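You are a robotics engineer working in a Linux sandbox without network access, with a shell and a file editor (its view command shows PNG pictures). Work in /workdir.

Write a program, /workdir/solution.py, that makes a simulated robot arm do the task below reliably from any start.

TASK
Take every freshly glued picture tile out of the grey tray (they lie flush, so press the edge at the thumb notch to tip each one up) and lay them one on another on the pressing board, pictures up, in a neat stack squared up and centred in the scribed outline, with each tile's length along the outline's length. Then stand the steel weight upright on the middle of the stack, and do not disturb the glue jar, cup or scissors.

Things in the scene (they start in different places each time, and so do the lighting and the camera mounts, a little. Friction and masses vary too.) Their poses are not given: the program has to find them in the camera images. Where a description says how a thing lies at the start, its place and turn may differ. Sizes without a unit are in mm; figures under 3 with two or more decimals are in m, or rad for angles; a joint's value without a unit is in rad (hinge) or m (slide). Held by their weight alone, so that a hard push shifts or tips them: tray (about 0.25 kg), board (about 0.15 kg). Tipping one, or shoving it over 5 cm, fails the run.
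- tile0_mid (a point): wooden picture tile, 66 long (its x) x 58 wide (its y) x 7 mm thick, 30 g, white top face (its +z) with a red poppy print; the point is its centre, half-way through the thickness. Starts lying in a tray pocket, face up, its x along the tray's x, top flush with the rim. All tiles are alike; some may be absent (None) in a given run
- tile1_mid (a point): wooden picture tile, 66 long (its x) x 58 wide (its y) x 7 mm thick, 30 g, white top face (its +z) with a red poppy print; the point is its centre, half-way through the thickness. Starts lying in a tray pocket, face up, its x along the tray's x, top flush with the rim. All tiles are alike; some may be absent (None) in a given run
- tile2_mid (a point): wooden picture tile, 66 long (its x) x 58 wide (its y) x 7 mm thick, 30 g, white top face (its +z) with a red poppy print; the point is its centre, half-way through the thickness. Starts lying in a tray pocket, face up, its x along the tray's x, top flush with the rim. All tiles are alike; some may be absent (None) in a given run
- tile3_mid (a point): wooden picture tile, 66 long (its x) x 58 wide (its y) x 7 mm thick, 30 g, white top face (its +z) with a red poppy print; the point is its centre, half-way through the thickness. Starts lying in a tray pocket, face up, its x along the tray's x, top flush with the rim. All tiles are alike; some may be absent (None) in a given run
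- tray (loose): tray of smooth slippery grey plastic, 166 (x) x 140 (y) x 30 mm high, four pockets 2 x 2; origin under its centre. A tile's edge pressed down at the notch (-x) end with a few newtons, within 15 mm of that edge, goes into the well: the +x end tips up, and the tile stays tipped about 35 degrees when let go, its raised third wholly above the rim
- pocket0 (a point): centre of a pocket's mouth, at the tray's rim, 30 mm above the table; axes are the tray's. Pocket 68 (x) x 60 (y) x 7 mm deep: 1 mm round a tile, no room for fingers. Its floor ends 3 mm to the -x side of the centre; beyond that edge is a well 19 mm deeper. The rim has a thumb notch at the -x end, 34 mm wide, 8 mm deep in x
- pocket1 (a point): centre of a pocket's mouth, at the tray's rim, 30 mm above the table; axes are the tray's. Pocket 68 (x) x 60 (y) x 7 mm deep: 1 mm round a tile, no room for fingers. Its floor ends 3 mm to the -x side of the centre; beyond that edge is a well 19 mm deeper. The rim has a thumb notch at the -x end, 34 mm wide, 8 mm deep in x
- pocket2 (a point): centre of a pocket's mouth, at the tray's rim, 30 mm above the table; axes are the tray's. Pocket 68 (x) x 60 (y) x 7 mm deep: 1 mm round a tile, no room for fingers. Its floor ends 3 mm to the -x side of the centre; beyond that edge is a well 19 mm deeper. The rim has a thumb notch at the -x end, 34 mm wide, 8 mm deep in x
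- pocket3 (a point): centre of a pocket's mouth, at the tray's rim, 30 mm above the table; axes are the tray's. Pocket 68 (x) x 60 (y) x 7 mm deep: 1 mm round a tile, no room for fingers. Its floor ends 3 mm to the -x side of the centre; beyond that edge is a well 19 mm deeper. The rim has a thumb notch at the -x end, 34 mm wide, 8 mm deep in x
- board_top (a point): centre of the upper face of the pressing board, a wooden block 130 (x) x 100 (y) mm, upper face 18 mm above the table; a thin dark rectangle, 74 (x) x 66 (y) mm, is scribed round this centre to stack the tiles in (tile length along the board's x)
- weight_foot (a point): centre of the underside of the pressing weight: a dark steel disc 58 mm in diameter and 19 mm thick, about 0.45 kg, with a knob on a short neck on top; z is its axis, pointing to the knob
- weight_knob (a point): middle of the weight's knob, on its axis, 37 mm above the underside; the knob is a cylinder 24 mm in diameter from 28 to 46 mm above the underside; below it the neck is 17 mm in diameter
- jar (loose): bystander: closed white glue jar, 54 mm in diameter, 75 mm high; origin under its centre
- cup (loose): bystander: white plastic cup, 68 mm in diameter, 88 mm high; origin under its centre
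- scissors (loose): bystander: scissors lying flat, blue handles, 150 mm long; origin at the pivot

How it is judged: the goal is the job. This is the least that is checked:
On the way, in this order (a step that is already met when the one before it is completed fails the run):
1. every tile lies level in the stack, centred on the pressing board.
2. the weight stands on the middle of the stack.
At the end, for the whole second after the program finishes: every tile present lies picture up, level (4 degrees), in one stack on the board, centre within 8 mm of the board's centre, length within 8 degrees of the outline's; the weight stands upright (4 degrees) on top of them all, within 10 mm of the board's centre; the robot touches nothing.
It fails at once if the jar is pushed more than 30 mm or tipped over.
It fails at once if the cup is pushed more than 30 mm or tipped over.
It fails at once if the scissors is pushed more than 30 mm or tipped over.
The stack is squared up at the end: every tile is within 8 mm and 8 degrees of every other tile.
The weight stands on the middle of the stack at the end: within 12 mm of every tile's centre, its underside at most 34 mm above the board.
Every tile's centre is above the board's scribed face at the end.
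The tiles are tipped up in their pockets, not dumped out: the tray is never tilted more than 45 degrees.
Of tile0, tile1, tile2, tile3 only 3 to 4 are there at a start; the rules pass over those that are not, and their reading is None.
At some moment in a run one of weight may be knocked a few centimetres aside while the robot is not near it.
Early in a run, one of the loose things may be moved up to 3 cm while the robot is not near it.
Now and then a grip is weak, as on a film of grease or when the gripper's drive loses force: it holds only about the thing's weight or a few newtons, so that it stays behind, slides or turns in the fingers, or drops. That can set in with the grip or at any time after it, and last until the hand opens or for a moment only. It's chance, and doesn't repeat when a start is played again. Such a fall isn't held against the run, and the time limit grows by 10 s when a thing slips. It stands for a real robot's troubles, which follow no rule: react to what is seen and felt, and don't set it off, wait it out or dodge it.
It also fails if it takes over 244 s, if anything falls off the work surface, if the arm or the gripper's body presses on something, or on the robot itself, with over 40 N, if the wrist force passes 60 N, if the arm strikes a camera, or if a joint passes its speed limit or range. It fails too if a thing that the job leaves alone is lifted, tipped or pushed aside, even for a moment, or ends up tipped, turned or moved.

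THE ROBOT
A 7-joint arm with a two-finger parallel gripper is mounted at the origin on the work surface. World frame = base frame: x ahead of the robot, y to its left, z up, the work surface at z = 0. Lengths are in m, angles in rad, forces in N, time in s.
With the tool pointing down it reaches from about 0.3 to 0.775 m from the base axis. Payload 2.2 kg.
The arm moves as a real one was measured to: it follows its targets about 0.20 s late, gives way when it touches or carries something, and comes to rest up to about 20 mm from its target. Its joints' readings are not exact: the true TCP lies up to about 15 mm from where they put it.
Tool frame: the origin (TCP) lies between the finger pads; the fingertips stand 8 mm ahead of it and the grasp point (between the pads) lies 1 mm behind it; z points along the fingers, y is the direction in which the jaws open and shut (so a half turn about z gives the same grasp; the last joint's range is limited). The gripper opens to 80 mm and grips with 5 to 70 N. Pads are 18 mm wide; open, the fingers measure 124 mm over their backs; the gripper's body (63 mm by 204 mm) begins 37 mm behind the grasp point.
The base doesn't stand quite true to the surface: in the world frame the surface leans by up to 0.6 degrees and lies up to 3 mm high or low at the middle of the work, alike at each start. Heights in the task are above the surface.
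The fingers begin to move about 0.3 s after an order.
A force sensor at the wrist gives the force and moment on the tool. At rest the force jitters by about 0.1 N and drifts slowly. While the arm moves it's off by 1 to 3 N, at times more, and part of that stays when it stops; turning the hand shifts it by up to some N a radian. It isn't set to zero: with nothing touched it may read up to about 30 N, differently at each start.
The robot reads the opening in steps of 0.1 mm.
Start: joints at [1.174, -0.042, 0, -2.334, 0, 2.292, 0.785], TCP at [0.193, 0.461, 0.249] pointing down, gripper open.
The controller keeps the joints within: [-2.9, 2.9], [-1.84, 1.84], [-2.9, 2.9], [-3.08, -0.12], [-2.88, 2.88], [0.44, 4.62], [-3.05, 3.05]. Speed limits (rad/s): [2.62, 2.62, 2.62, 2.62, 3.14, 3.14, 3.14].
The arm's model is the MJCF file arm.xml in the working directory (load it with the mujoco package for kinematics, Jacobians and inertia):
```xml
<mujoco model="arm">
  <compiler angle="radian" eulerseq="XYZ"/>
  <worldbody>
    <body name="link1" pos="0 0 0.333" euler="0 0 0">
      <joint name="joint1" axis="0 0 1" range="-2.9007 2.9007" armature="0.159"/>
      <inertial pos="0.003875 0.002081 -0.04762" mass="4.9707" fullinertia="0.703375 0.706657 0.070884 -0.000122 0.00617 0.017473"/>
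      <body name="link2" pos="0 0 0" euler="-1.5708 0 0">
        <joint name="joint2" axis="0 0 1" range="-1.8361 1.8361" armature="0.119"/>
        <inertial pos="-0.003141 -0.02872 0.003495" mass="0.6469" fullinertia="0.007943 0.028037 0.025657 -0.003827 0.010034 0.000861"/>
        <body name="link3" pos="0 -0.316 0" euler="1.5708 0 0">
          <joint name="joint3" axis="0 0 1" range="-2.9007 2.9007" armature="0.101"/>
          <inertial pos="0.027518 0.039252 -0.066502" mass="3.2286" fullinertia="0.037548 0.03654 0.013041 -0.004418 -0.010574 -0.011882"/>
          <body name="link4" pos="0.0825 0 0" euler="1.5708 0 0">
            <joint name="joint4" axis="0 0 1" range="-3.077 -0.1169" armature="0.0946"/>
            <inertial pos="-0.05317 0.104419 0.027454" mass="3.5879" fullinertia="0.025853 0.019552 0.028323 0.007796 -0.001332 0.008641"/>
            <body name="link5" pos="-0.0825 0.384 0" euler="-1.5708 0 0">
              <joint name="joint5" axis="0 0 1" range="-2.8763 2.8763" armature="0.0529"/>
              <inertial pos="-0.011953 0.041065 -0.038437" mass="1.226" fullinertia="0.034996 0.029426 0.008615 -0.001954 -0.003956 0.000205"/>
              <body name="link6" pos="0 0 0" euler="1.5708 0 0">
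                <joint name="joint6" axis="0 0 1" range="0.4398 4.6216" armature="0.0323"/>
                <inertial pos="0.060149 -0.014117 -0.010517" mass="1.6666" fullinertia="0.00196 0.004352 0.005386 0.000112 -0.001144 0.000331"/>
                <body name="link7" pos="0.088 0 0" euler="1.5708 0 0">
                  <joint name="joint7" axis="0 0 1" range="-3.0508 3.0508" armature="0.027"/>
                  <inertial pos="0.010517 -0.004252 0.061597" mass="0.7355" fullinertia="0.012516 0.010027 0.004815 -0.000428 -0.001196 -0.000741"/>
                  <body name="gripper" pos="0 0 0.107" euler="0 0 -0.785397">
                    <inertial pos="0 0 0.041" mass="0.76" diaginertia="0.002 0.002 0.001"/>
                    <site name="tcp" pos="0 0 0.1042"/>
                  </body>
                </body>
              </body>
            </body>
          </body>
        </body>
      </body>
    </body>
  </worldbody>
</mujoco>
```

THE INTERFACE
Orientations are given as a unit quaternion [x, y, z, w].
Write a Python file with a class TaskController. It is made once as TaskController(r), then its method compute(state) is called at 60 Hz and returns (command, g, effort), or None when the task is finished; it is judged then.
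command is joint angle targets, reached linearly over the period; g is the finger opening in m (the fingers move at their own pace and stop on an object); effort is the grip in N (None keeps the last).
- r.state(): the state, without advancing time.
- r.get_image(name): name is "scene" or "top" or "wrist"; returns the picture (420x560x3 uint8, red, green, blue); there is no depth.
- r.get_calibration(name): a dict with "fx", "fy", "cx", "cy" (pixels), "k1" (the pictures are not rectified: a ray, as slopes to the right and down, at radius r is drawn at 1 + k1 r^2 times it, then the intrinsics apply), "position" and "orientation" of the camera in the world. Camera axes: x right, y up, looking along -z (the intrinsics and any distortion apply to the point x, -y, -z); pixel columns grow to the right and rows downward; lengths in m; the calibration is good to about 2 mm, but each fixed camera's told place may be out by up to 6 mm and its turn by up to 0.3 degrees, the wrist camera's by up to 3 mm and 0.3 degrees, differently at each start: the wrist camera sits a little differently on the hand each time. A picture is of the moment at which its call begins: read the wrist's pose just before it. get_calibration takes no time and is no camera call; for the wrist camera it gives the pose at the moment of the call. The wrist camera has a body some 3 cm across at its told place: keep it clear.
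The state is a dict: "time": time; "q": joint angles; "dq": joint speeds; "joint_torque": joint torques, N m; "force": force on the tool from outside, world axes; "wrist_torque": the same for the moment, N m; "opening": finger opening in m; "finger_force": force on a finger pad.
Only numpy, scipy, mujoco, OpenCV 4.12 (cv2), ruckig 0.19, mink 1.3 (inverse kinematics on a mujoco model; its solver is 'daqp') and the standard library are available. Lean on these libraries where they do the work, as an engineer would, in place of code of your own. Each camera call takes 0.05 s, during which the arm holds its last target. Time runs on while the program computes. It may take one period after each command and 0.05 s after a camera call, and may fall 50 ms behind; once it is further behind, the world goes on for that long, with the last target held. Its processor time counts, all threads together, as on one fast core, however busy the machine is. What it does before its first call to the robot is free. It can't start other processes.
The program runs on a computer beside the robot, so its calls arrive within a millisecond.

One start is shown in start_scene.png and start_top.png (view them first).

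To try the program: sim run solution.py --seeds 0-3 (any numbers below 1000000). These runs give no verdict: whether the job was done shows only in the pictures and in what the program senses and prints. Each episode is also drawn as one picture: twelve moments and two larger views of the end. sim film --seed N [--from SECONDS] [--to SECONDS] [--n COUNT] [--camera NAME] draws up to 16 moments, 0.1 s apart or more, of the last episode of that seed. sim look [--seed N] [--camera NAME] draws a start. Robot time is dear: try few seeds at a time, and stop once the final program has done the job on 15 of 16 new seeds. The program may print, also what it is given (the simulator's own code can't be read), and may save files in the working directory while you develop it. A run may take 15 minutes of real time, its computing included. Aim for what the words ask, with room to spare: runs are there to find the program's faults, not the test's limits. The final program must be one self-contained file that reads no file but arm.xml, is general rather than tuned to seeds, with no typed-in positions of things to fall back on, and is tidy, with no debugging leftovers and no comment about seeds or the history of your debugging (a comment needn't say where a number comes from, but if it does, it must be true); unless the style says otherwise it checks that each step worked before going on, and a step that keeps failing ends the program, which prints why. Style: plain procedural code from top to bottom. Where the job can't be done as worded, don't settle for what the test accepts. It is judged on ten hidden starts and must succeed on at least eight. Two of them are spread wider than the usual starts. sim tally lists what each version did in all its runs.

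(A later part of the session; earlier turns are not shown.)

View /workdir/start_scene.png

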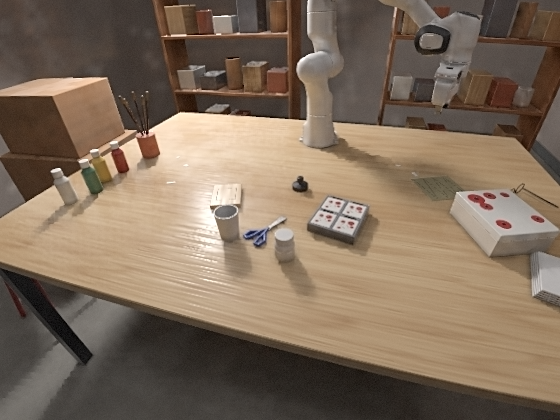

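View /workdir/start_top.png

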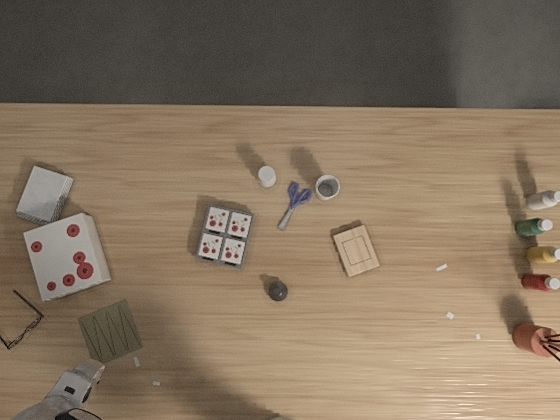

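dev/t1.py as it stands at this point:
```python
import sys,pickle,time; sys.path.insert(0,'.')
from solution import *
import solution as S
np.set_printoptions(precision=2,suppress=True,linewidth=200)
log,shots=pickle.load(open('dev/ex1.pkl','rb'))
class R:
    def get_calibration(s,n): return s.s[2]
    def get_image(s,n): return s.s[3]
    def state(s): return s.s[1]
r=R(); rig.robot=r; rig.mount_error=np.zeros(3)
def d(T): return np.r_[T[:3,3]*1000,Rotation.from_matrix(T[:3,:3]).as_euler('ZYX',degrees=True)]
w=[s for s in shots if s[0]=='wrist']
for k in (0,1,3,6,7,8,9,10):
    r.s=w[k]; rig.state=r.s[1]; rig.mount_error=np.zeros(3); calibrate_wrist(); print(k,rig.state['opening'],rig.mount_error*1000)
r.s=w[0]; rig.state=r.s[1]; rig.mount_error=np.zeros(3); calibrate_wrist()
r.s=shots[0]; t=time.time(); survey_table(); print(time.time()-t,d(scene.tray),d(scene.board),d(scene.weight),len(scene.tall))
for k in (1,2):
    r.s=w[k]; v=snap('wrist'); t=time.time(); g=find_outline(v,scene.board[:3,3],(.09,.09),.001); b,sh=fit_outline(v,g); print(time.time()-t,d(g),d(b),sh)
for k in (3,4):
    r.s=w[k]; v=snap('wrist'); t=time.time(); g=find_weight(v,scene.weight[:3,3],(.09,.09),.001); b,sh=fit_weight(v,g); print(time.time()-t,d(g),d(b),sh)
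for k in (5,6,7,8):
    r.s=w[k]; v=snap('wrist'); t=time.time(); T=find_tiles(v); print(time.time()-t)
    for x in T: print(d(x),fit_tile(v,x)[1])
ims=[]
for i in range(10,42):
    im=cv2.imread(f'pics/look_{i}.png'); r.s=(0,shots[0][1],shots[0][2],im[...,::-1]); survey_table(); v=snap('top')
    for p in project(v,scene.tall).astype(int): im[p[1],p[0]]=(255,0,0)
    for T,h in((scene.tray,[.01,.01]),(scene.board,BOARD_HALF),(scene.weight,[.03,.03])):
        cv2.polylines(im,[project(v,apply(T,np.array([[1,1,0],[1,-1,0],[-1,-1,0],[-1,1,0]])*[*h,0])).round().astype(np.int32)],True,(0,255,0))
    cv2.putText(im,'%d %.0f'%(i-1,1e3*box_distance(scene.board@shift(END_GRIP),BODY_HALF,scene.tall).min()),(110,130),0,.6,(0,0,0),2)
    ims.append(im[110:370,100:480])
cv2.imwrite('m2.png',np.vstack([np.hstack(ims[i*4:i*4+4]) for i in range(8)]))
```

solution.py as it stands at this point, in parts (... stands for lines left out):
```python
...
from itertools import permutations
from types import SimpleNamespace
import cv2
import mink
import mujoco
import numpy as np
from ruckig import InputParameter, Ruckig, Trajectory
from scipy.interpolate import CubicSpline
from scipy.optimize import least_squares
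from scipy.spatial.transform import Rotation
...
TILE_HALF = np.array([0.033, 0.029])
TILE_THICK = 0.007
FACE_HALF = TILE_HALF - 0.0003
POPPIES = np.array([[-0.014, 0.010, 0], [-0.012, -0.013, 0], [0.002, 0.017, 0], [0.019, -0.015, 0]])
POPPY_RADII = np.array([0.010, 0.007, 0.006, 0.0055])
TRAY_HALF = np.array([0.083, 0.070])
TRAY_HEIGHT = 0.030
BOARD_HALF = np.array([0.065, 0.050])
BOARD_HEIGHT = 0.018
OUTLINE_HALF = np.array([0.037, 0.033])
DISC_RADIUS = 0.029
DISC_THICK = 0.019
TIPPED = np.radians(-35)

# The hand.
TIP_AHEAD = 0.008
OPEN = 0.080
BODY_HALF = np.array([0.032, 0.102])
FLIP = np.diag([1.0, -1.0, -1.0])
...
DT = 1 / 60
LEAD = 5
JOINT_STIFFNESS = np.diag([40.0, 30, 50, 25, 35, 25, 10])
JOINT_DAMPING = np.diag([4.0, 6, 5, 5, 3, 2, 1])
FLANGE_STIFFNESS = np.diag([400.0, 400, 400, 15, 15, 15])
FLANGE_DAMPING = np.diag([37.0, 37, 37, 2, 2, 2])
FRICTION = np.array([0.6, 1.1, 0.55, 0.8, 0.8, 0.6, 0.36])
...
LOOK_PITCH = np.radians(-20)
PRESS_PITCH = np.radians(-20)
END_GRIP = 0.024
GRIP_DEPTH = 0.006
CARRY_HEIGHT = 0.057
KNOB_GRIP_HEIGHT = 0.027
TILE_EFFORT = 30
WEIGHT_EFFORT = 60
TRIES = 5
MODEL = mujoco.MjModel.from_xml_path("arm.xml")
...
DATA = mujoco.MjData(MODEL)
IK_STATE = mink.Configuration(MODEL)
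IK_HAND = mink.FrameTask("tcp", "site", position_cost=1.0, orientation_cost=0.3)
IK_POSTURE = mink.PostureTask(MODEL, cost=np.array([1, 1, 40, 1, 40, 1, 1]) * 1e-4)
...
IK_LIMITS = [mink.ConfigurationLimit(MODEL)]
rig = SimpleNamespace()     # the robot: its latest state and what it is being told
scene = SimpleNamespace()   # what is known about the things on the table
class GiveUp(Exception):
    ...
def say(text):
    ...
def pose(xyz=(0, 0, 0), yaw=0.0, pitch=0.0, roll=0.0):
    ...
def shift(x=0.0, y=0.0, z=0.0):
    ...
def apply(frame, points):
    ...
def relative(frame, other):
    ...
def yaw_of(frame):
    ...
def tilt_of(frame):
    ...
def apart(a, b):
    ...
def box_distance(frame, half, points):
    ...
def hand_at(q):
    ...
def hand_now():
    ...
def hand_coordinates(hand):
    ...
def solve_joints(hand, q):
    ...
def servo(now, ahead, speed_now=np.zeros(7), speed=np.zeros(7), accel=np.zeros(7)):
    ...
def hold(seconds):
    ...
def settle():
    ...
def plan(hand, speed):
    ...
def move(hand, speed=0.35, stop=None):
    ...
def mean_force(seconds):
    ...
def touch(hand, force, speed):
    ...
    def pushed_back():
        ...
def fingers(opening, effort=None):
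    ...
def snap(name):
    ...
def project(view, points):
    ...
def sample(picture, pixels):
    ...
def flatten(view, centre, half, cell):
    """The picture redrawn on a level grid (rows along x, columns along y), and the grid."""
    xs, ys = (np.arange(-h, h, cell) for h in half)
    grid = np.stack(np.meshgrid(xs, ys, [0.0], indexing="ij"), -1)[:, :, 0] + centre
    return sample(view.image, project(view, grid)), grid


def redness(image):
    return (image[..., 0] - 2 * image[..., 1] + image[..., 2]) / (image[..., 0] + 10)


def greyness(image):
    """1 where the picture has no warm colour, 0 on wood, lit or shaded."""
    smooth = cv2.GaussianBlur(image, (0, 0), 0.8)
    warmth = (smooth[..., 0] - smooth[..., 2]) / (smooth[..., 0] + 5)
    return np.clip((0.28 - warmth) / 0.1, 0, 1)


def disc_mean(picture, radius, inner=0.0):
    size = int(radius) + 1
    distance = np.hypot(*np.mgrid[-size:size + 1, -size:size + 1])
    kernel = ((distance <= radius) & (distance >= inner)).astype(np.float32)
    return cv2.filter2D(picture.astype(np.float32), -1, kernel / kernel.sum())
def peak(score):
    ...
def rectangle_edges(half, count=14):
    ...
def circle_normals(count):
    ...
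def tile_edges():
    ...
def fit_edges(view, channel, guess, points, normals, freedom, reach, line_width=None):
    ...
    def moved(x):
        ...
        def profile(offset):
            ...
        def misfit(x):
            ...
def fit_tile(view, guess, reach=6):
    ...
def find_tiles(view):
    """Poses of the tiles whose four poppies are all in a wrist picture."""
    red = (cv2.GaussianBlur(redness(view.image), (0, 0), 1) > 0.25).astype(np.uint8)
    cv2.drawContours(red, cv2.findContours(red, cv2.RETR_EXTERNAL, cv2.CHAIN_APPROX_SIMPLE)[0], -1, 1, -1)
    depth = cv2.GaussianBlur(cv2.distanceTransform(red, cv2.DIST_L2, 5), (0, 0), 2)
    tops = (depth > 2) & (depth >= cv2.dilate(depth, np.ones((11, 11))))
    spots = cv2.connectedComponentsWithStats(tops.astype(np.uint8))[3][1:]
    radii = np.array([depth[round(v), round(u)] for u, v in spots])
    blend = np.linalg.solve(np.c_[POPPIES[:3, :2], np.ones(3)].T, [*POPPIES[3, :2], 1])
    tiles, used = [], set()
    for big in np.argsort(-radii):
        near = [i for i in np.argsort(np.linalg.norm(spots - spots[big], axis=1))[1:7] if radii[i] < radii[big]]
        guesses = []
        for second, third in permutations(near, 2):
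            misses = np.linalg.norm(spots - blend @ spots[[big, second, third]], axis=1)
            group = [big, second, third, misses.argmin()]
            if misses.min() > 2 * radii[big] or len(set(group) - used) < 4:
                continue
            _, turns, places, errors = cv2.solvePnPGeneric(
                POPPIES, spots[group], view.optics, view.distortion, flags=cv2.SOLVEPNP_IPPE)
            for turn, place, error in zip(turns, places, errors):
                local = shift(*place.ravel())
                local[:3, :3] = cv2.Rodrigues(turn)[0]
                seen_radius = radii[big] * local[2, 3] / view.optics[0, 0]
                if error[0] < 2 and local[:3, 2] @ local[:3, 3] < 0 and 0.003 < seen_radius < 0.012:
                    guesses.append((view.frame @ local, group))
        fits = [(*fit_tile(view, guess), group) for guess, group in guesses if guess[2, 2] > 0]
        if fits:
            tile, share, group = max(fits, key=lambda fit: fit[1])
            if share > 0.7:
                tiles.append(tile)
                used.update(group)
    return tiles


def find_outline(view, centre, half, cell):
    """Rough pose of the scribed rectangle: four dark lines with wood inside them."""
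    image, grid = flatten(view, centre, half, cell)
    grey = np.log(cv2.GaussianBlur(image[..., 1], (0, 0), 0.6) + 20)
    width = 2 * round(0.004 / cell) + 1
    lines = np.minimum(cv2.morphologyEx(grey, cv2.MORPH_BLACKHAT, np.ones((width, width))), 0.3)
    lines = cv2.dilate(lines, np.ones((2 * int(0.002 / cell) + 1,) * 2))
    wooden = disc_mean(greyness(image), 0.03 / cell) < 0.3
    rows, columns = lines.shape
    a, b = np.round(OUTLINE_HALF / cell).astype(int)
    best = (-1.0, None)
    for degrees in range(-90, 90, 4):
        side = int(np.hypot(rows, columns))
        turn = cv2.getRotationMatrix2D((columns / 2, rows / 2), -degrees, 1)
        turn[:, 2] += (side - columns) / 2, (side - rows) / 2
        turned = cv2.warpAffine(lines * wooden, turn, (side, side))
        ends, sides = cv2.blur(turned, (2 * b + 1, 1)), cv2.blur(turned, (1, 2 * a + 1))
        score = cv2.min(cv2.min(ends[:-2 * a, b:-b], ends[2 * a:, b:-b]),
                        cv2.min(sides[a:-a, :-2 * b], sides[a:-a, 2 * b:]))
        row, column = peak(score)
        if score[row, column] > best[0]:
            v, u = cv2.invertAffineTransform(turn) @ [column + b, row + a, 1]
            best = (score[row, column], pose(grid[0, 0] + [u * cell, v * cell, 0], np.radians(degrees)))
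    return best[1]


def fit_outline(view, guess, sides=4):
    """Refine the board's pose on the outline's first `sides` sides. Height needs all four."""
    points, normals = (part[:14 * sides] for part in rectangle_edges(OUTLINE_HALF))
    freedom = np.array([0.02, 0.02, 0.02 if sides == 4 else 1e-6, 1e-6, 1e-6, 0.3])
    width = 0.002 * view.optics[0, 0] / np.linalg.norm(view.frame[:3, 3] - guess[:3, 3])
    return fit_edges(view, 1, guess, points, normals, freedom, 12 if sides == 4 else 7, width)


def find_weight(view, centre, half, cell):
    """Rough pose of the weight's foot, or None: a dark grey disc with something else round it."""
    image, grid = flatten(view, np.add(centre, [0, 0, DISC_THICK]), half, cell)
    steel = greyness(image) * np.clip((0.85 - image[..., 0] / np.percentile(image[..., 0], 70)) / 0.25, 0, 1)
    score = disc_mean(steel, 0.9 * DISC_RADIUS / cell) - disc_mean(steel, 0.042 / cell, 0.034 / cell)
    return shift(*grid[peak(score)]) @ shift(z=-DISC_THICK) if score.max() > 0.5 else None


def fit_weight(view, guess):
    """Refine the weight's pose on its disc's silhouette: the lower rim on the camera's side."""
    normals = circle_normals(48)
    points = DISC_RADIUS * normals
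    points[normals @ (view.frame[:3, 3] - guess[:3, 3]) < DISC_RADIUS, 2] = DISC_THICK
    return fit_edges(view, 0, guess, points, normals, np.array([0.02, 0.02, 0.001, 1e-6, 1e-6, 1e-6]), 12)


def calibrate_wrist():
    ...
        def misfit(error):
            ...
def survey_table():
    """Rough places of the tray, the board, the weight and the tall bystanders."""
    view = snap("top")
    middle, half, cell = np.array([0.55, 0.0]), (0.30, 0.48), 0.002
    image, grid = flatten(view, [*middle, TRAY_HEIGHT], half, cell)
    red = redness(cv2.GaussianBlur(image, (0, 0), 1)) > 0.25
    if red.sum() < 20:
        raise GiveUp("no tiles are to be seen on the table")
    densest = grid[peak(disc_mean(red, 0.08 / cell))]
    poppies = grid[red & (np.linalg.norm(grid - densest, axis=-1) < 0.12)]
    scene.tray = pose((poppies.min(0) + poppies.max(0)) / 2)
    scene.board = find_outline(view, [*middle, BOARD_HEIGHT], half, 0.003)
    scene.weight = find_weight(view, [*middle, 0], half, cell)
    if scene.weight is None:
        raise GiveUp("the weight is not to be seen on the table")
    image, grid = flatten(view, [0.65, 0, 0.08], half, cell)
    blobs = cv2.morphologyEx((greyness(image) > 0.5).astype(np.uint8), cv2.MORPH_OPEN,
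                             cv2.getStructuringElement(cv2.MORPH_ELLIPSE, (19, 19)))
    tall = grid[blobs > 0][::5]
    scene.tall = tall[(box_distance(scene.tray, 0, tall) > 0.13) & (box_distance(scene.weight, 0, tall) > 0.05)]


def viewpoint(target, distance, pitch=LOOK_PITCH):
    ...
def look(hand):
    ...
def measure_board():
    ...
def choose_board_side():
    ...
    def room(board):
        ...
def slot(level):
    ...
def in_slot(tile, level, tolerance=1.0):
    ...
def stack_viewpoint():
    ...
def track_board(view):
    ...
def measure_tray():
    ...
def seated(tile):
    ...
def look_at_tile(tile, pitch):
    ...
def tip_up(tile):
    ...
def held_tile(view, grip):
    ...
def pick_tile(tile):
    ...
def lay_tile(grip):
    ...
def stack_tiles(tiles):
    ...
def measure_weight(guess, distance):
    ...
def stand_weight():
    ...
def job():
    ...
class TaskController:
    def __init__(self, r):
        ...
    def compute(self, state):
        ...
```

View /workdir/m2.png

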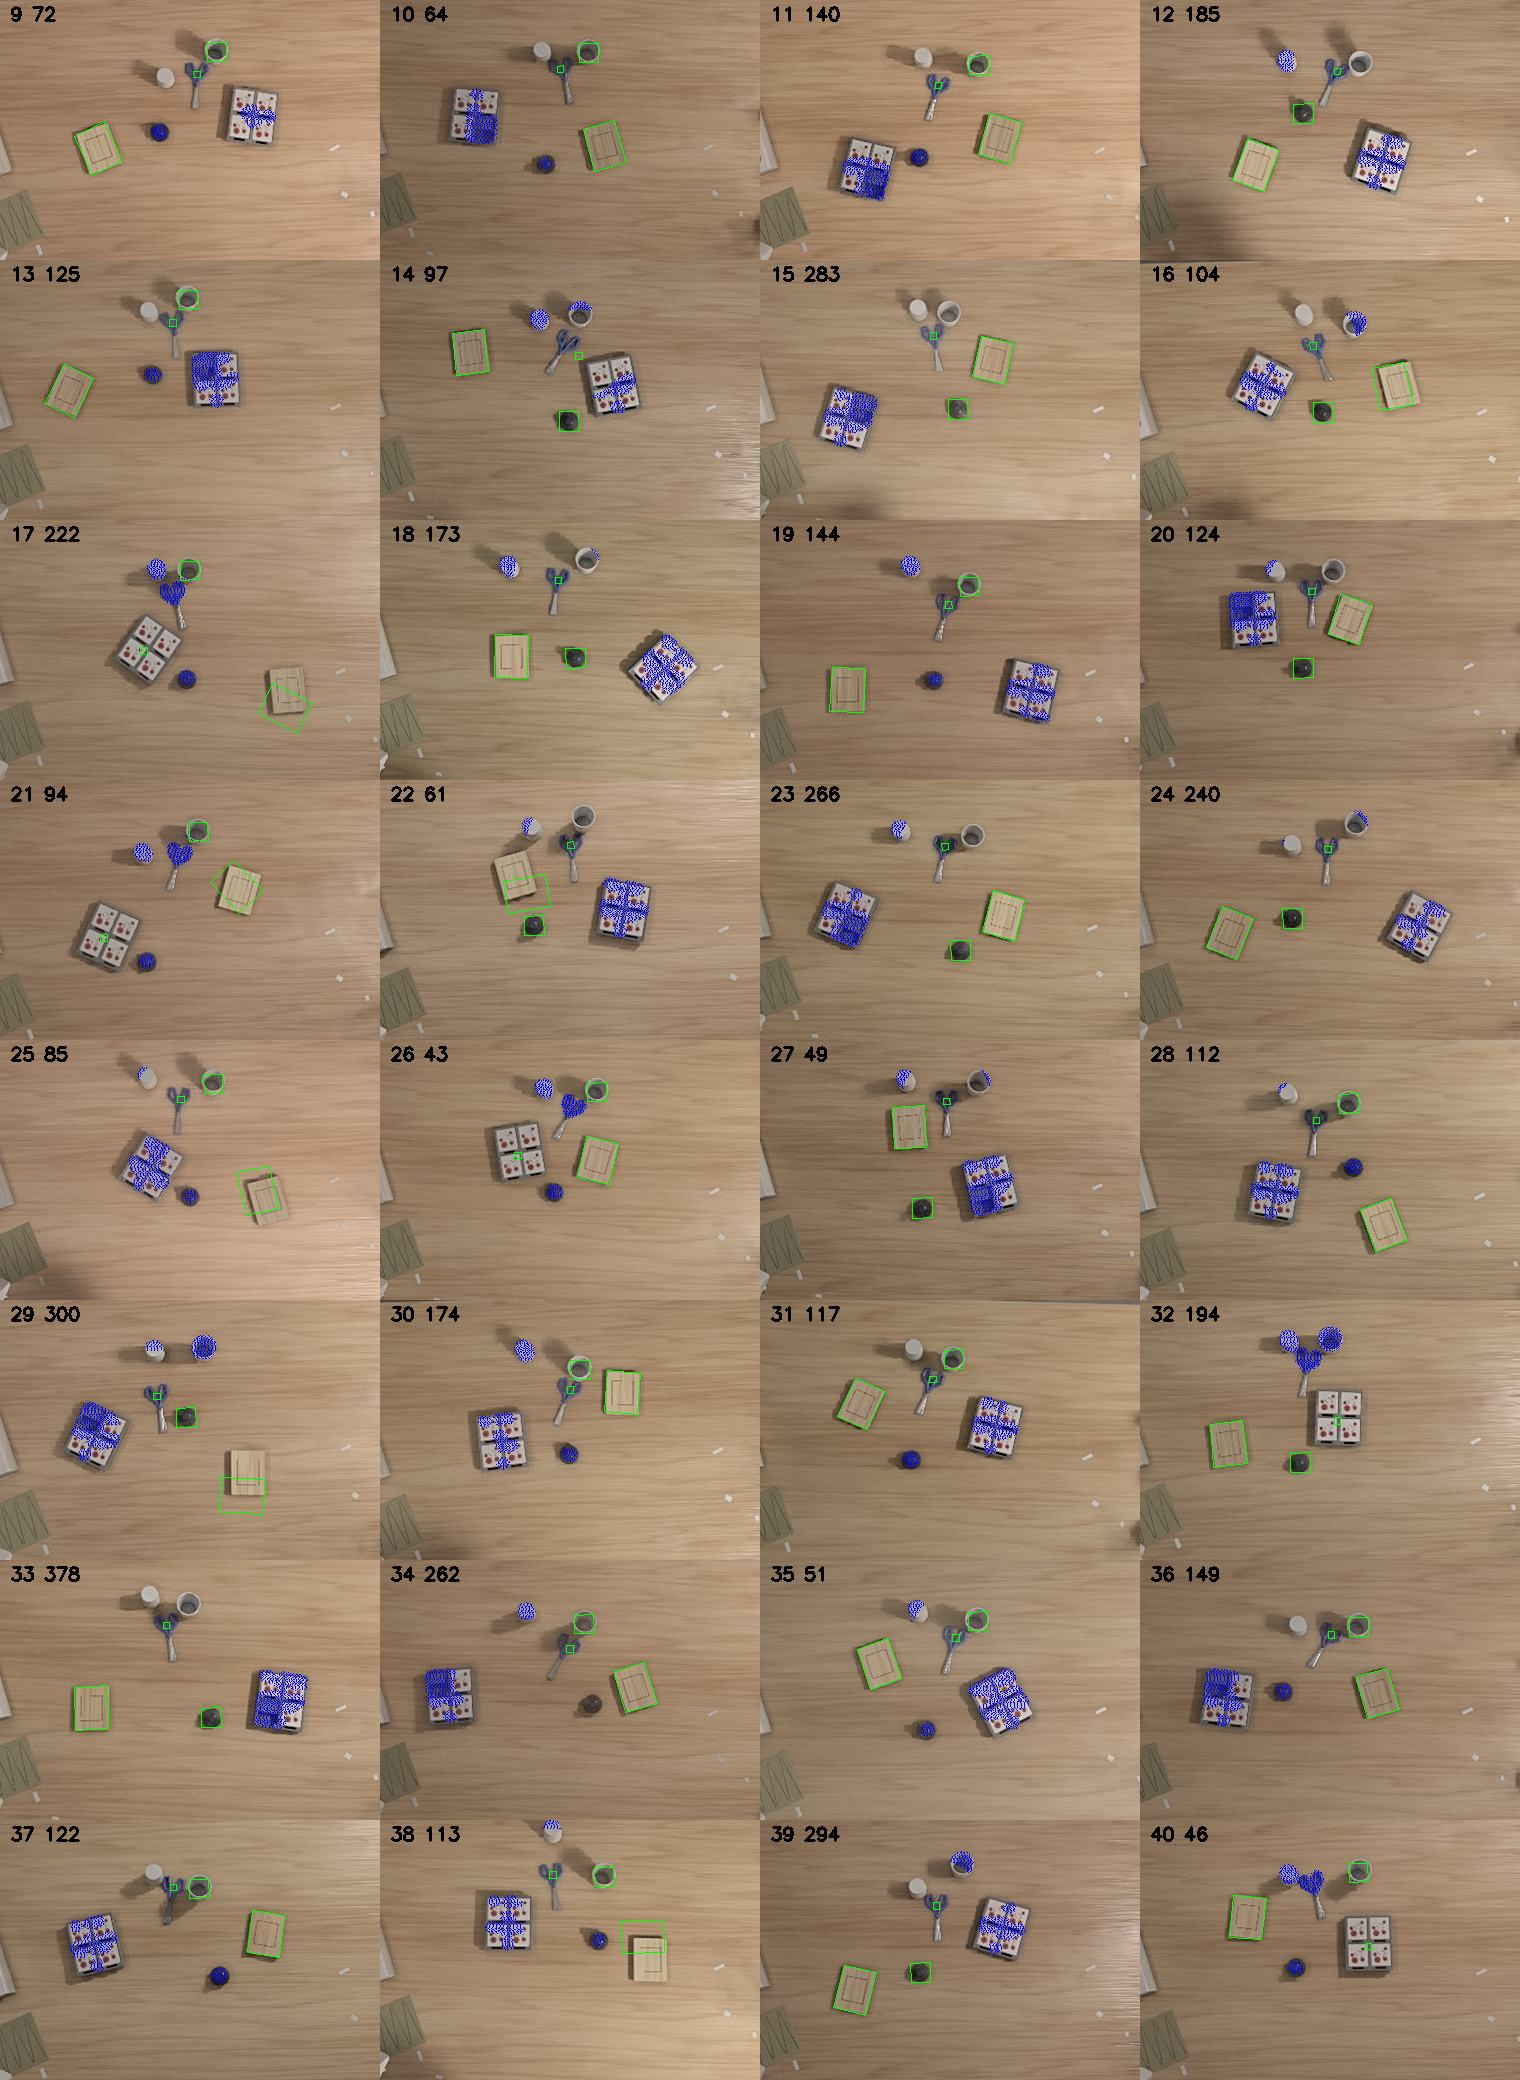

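```bash
cd /workdir; python - <<'E'
import re
s=open('solution.py').read()
def rep(name,new):
    global s
    m=re.search(r'^def '+name+r'\(.*?(?=^\n\n(?:def |# ---|class ))',s,re.S|re.M); s=s[:m.start()]+new.strip('\n')+'\n'+s[m.end():]
rep('redness','''
def redness(image):
    """Over 0.25 on a poppy, far below that on wood, white and blue."""
    red, green, blue = cv2.split(cv2.GaussianBlur(image, (0, 0), 0.8))
    return (red - green - np.abs(green - blue)) / (red + 10)
''')
rep('greyness','''
def greyness(image):
    """0 on wood, lit or shaded, and 1 where the picture is much less warm than that."""
    red, _, blue = cv2.split(cv2.GaussianBlur(image, (0, 0), 0.8))
    warmth = np.log((red + 3) / (blue + 3))
    return np.clip((np.percentile(warmth, 60) - warmth - 0.13) / 0.1, 0, 1)
''')
rep('find_outline','''
def find_board(view, centre, half, cell):
    """Rough pose of the board, from its scribed rectangle and its own four edges."""
    image, grid = flatten(view, centre, half, cell)
    shade = np.log(cv2.GaussianBlur(image, (0, 0), 0.6) + 20)
    width = 2 * round(0.004 / cell) + 1
    lines = np.minimum(cv2.morphologyEx(shade[..., 1], cv2.MORPH_BLACKHAT, np.ones((width, width))), 0.25)
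    edges = np.minimum(cv2.morphologyEx(shade, cv2.MORPH_GRADIENT, np.ones((3, 3))).max(-1), 0.25) / 2
    wooden = (disc_mean(greyness(image), 0.015 / cell) < 0.6).astype(np.float32)
    rows, columns = lines.shape
    side = int(np.hypot(rows, columns))
    best = (-1.0, None)
    for degrees in range(-90, 90, 4):
        turn = cv2.getRotationMatrix2D((columns / 2, rows / 2), -degrees, 1)
        turn[:, 2] += (side - columns) / 2, (side - rows) / 2
        score = np.zeros((side, side), np.float32)
        for marks, size in ((lines, OUTLINE_HALF), (edges, BOARD_HALF)):
            turned = cv2.warpAffine(marks * wooden, turn, (side, side))
            a, b = np.round(size / cell).astype(int)
            for axis, reach, window in ((0, a, (2 * b + 1, 1)), (1, b, (1, 2 * a + 1))):
                strength = np.sqrt(np.maximum(cv2.blur(turned, window), 0))
                score += np.roll(strength, reach, axis) + np.roll(strength, -reach, axis)
        row, column = peak(score)
        if score[row, column] > best[0]:
            v, u = cv2.invertAffineTransform(turn) @ [column, row, 1]
            best = (score[row, column], pose(grid[0, 0] + [u * cell, v * cell, 0], np.radians(degrees)))
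    return best[1]
''')
rep('find_weight','''
def find_weight(view, centre, half, cell):
    """Rough pose of the weight's foot, or None: a dark disc with lighter things round it."""
    image, grid = flatten(view, np.add(centre, [0, 0, DISC_THICK]), half, cell)
    light = image.max(-1)
    dark = np.clip((0.75 - light / np.percentile(light, 70)) / 0.25, 0, 1)
    score = disc_mean(dark, 0.9 * DISC_RADIUS / cell) - 0.6 * disc_mean(dark, 0.040 / cell, 0.033 / cell)
    score -= 0.5 * disc_mean(greyness(image), 0.038 / cell, 0.033 / cell) * (centre[2] < BOARD_HEIGHT)
    rig.dbg=score
    return shift(*grid[peak(score)]) @ shift(z=-DISC_THICK) if score.max() > 0.2 else None
''')
s=s.replace('find_outline(','find_board(').replace("redness(cv2.GaussianBlur(image, (0, 0), 1))","redness(image)").replace("cv2.GaussianBlur(redness(view.image), (0, 0), 1)","redness(view.image)")
s=s.replace("OUTLINE_HALF = np.array([0.037, 0.033])","OUTLINE_HALF = np.array([0.0362, 0.0322])")
open('solution.py','w').write(s)
t=open('dev/t1.py').read().replace('find_outline(','find_board(').replace("    ims.append","    sc=rig.dbg.copy(); m=sc.max(); cv2.circle(sc,[int(x) for x in peak(sc)[::-1]],25,0,-1); cv2.putText(im,'%.2f %.2f'%(m,sc.max()),(110,360),0,.6,(0,0,0),2)\n    ims.append")
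t+='''
r.s=w[2]; v=snap('wrist'); b,_=fit_outline(v,find_board(v,np.array([.6,.28,.018]),(.09,.09),.001))
for ax,rng in((1,np.arange(-55,55,.25)),(0,np.arange(-70,45,.25))):
    P=np.zeros((len(rng),30,3)); P[...,ax]=rng[:,None]/1e3; P[...,1-ax]=np.linspace(-.02,.02,30)
    pr=sample(v.image,project(v,apply(b,P))).mean(1)[:,0]; g=np.gradient(pr)
    print([(rng[i].item(),round(g[i].item(),1)) for i in range(2,len(g)-2) if abs(g[i])>4 and abs(g[i])==abs(g[i-2:i+3]).max()])
'''
open('dev/t1.py','w').write(t)
E
python dev/t1.py
```

View /workdir/m2.png

```text
0 0.08051799999999999 [ 1.65 -1.86  2.46]
1 0.08001 [ 1.74 -2.07  1.94]
3 0.08001 [ 1.88 -2.14  1.72]
6 0.08001 [ 1.78 -2.14  2.05]
7 0.08001 [ 1.74 -2.18  1.94]
8 0.08001 [ 1.78 -2.14  2.05]
9 0.058039 [ 1.75 -2.03  2.09]
10 0.024003 [ 1.69 -0.23  0.76]
0.1834869384765625 [ 567. -126.   30.    0.    0.    0.] [591.58 288.22  18.    -2.     0.     0.  ] [568. 100.   0.   0.   0.   0.] 515
0.06607985496520996 [606.09 273.71  18.    -2.     0.     0.  ] [605.43 273.4   16.84  -3.44  -0.    -0.  ] 1.0
0.06703019142150879 [604.16 275.78  18.    -2.     0.     0.  ] [603.74 276.11  17.06  -3.24  -0.    -0.  ] 1.0
0.01970529556274414 [584.  83.   0.   0.   0.   0.] [578.34  81.02  -3.2    0.     0.    -0.  ] 0.7916666666666666
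0.02052783966064453 [583.  87.   0.   0.   0.   0.] [576.97  84.11  -4.27  -0.     0.    -0.  ] 0.6666666666666666
0.07007217407226562
[ 628.64 -105.05   31.82    9.78    0.76   -2.98] 0.9821428571428571
[ 561.13 -185.14   32.88    9.69    0.19   -1.55] 1.0
[ 550.34 -118.66   30.53    9.79    0.28   -1.3 ] 1.0
0.058313846588134766
[ 629.03 -101.87   31.51   10.14    0.24   -2.22] 0.9340659340659341
[ 551.04 -115.74   30.65    9.97   -0.18   -1.28] 1.0
[ 561.95 -182.04   32.4     9.99   -0.19   -1.6 ] 1.0
0.06121015548706055
[ 554.91 -114.68   32.46   10.14    0.82   -0.97] 0.9316239316239316
[ 565.91 -180.86   34.4    10.11   -0.43   -1.21] 0.8833333333333333
[ 632.67 -100.64   33.08   10.09   -0.59   -1.5 ] 0.8916666666666667
0.0560145378112793
[ 629.18 -101.55   31.55   10.1     0.25   -2.27] 0.9574468085106383
[ 562.17 -181.7    32.47   10.     -0.29   -1.46] 1.0
[ 551.2  -115.43   30.65    9.98   -0.2    -1.3 ] 1.0
[(-50.0, 11.1), (-33.5, -21.1), (-31.25, 20.1), (-14.0, -8.2), (-12.75, 7.1), (31.25, -29.0), (33.25, 29.0), (48.75, -14.9), (49.75, -11.3)]
[(-64.0, 12.7), (-62.75, -4.3), (-37.0, -19.5), (-35.25, 22.1), (35.25, -24.4), (37.0, 30.1)]
```

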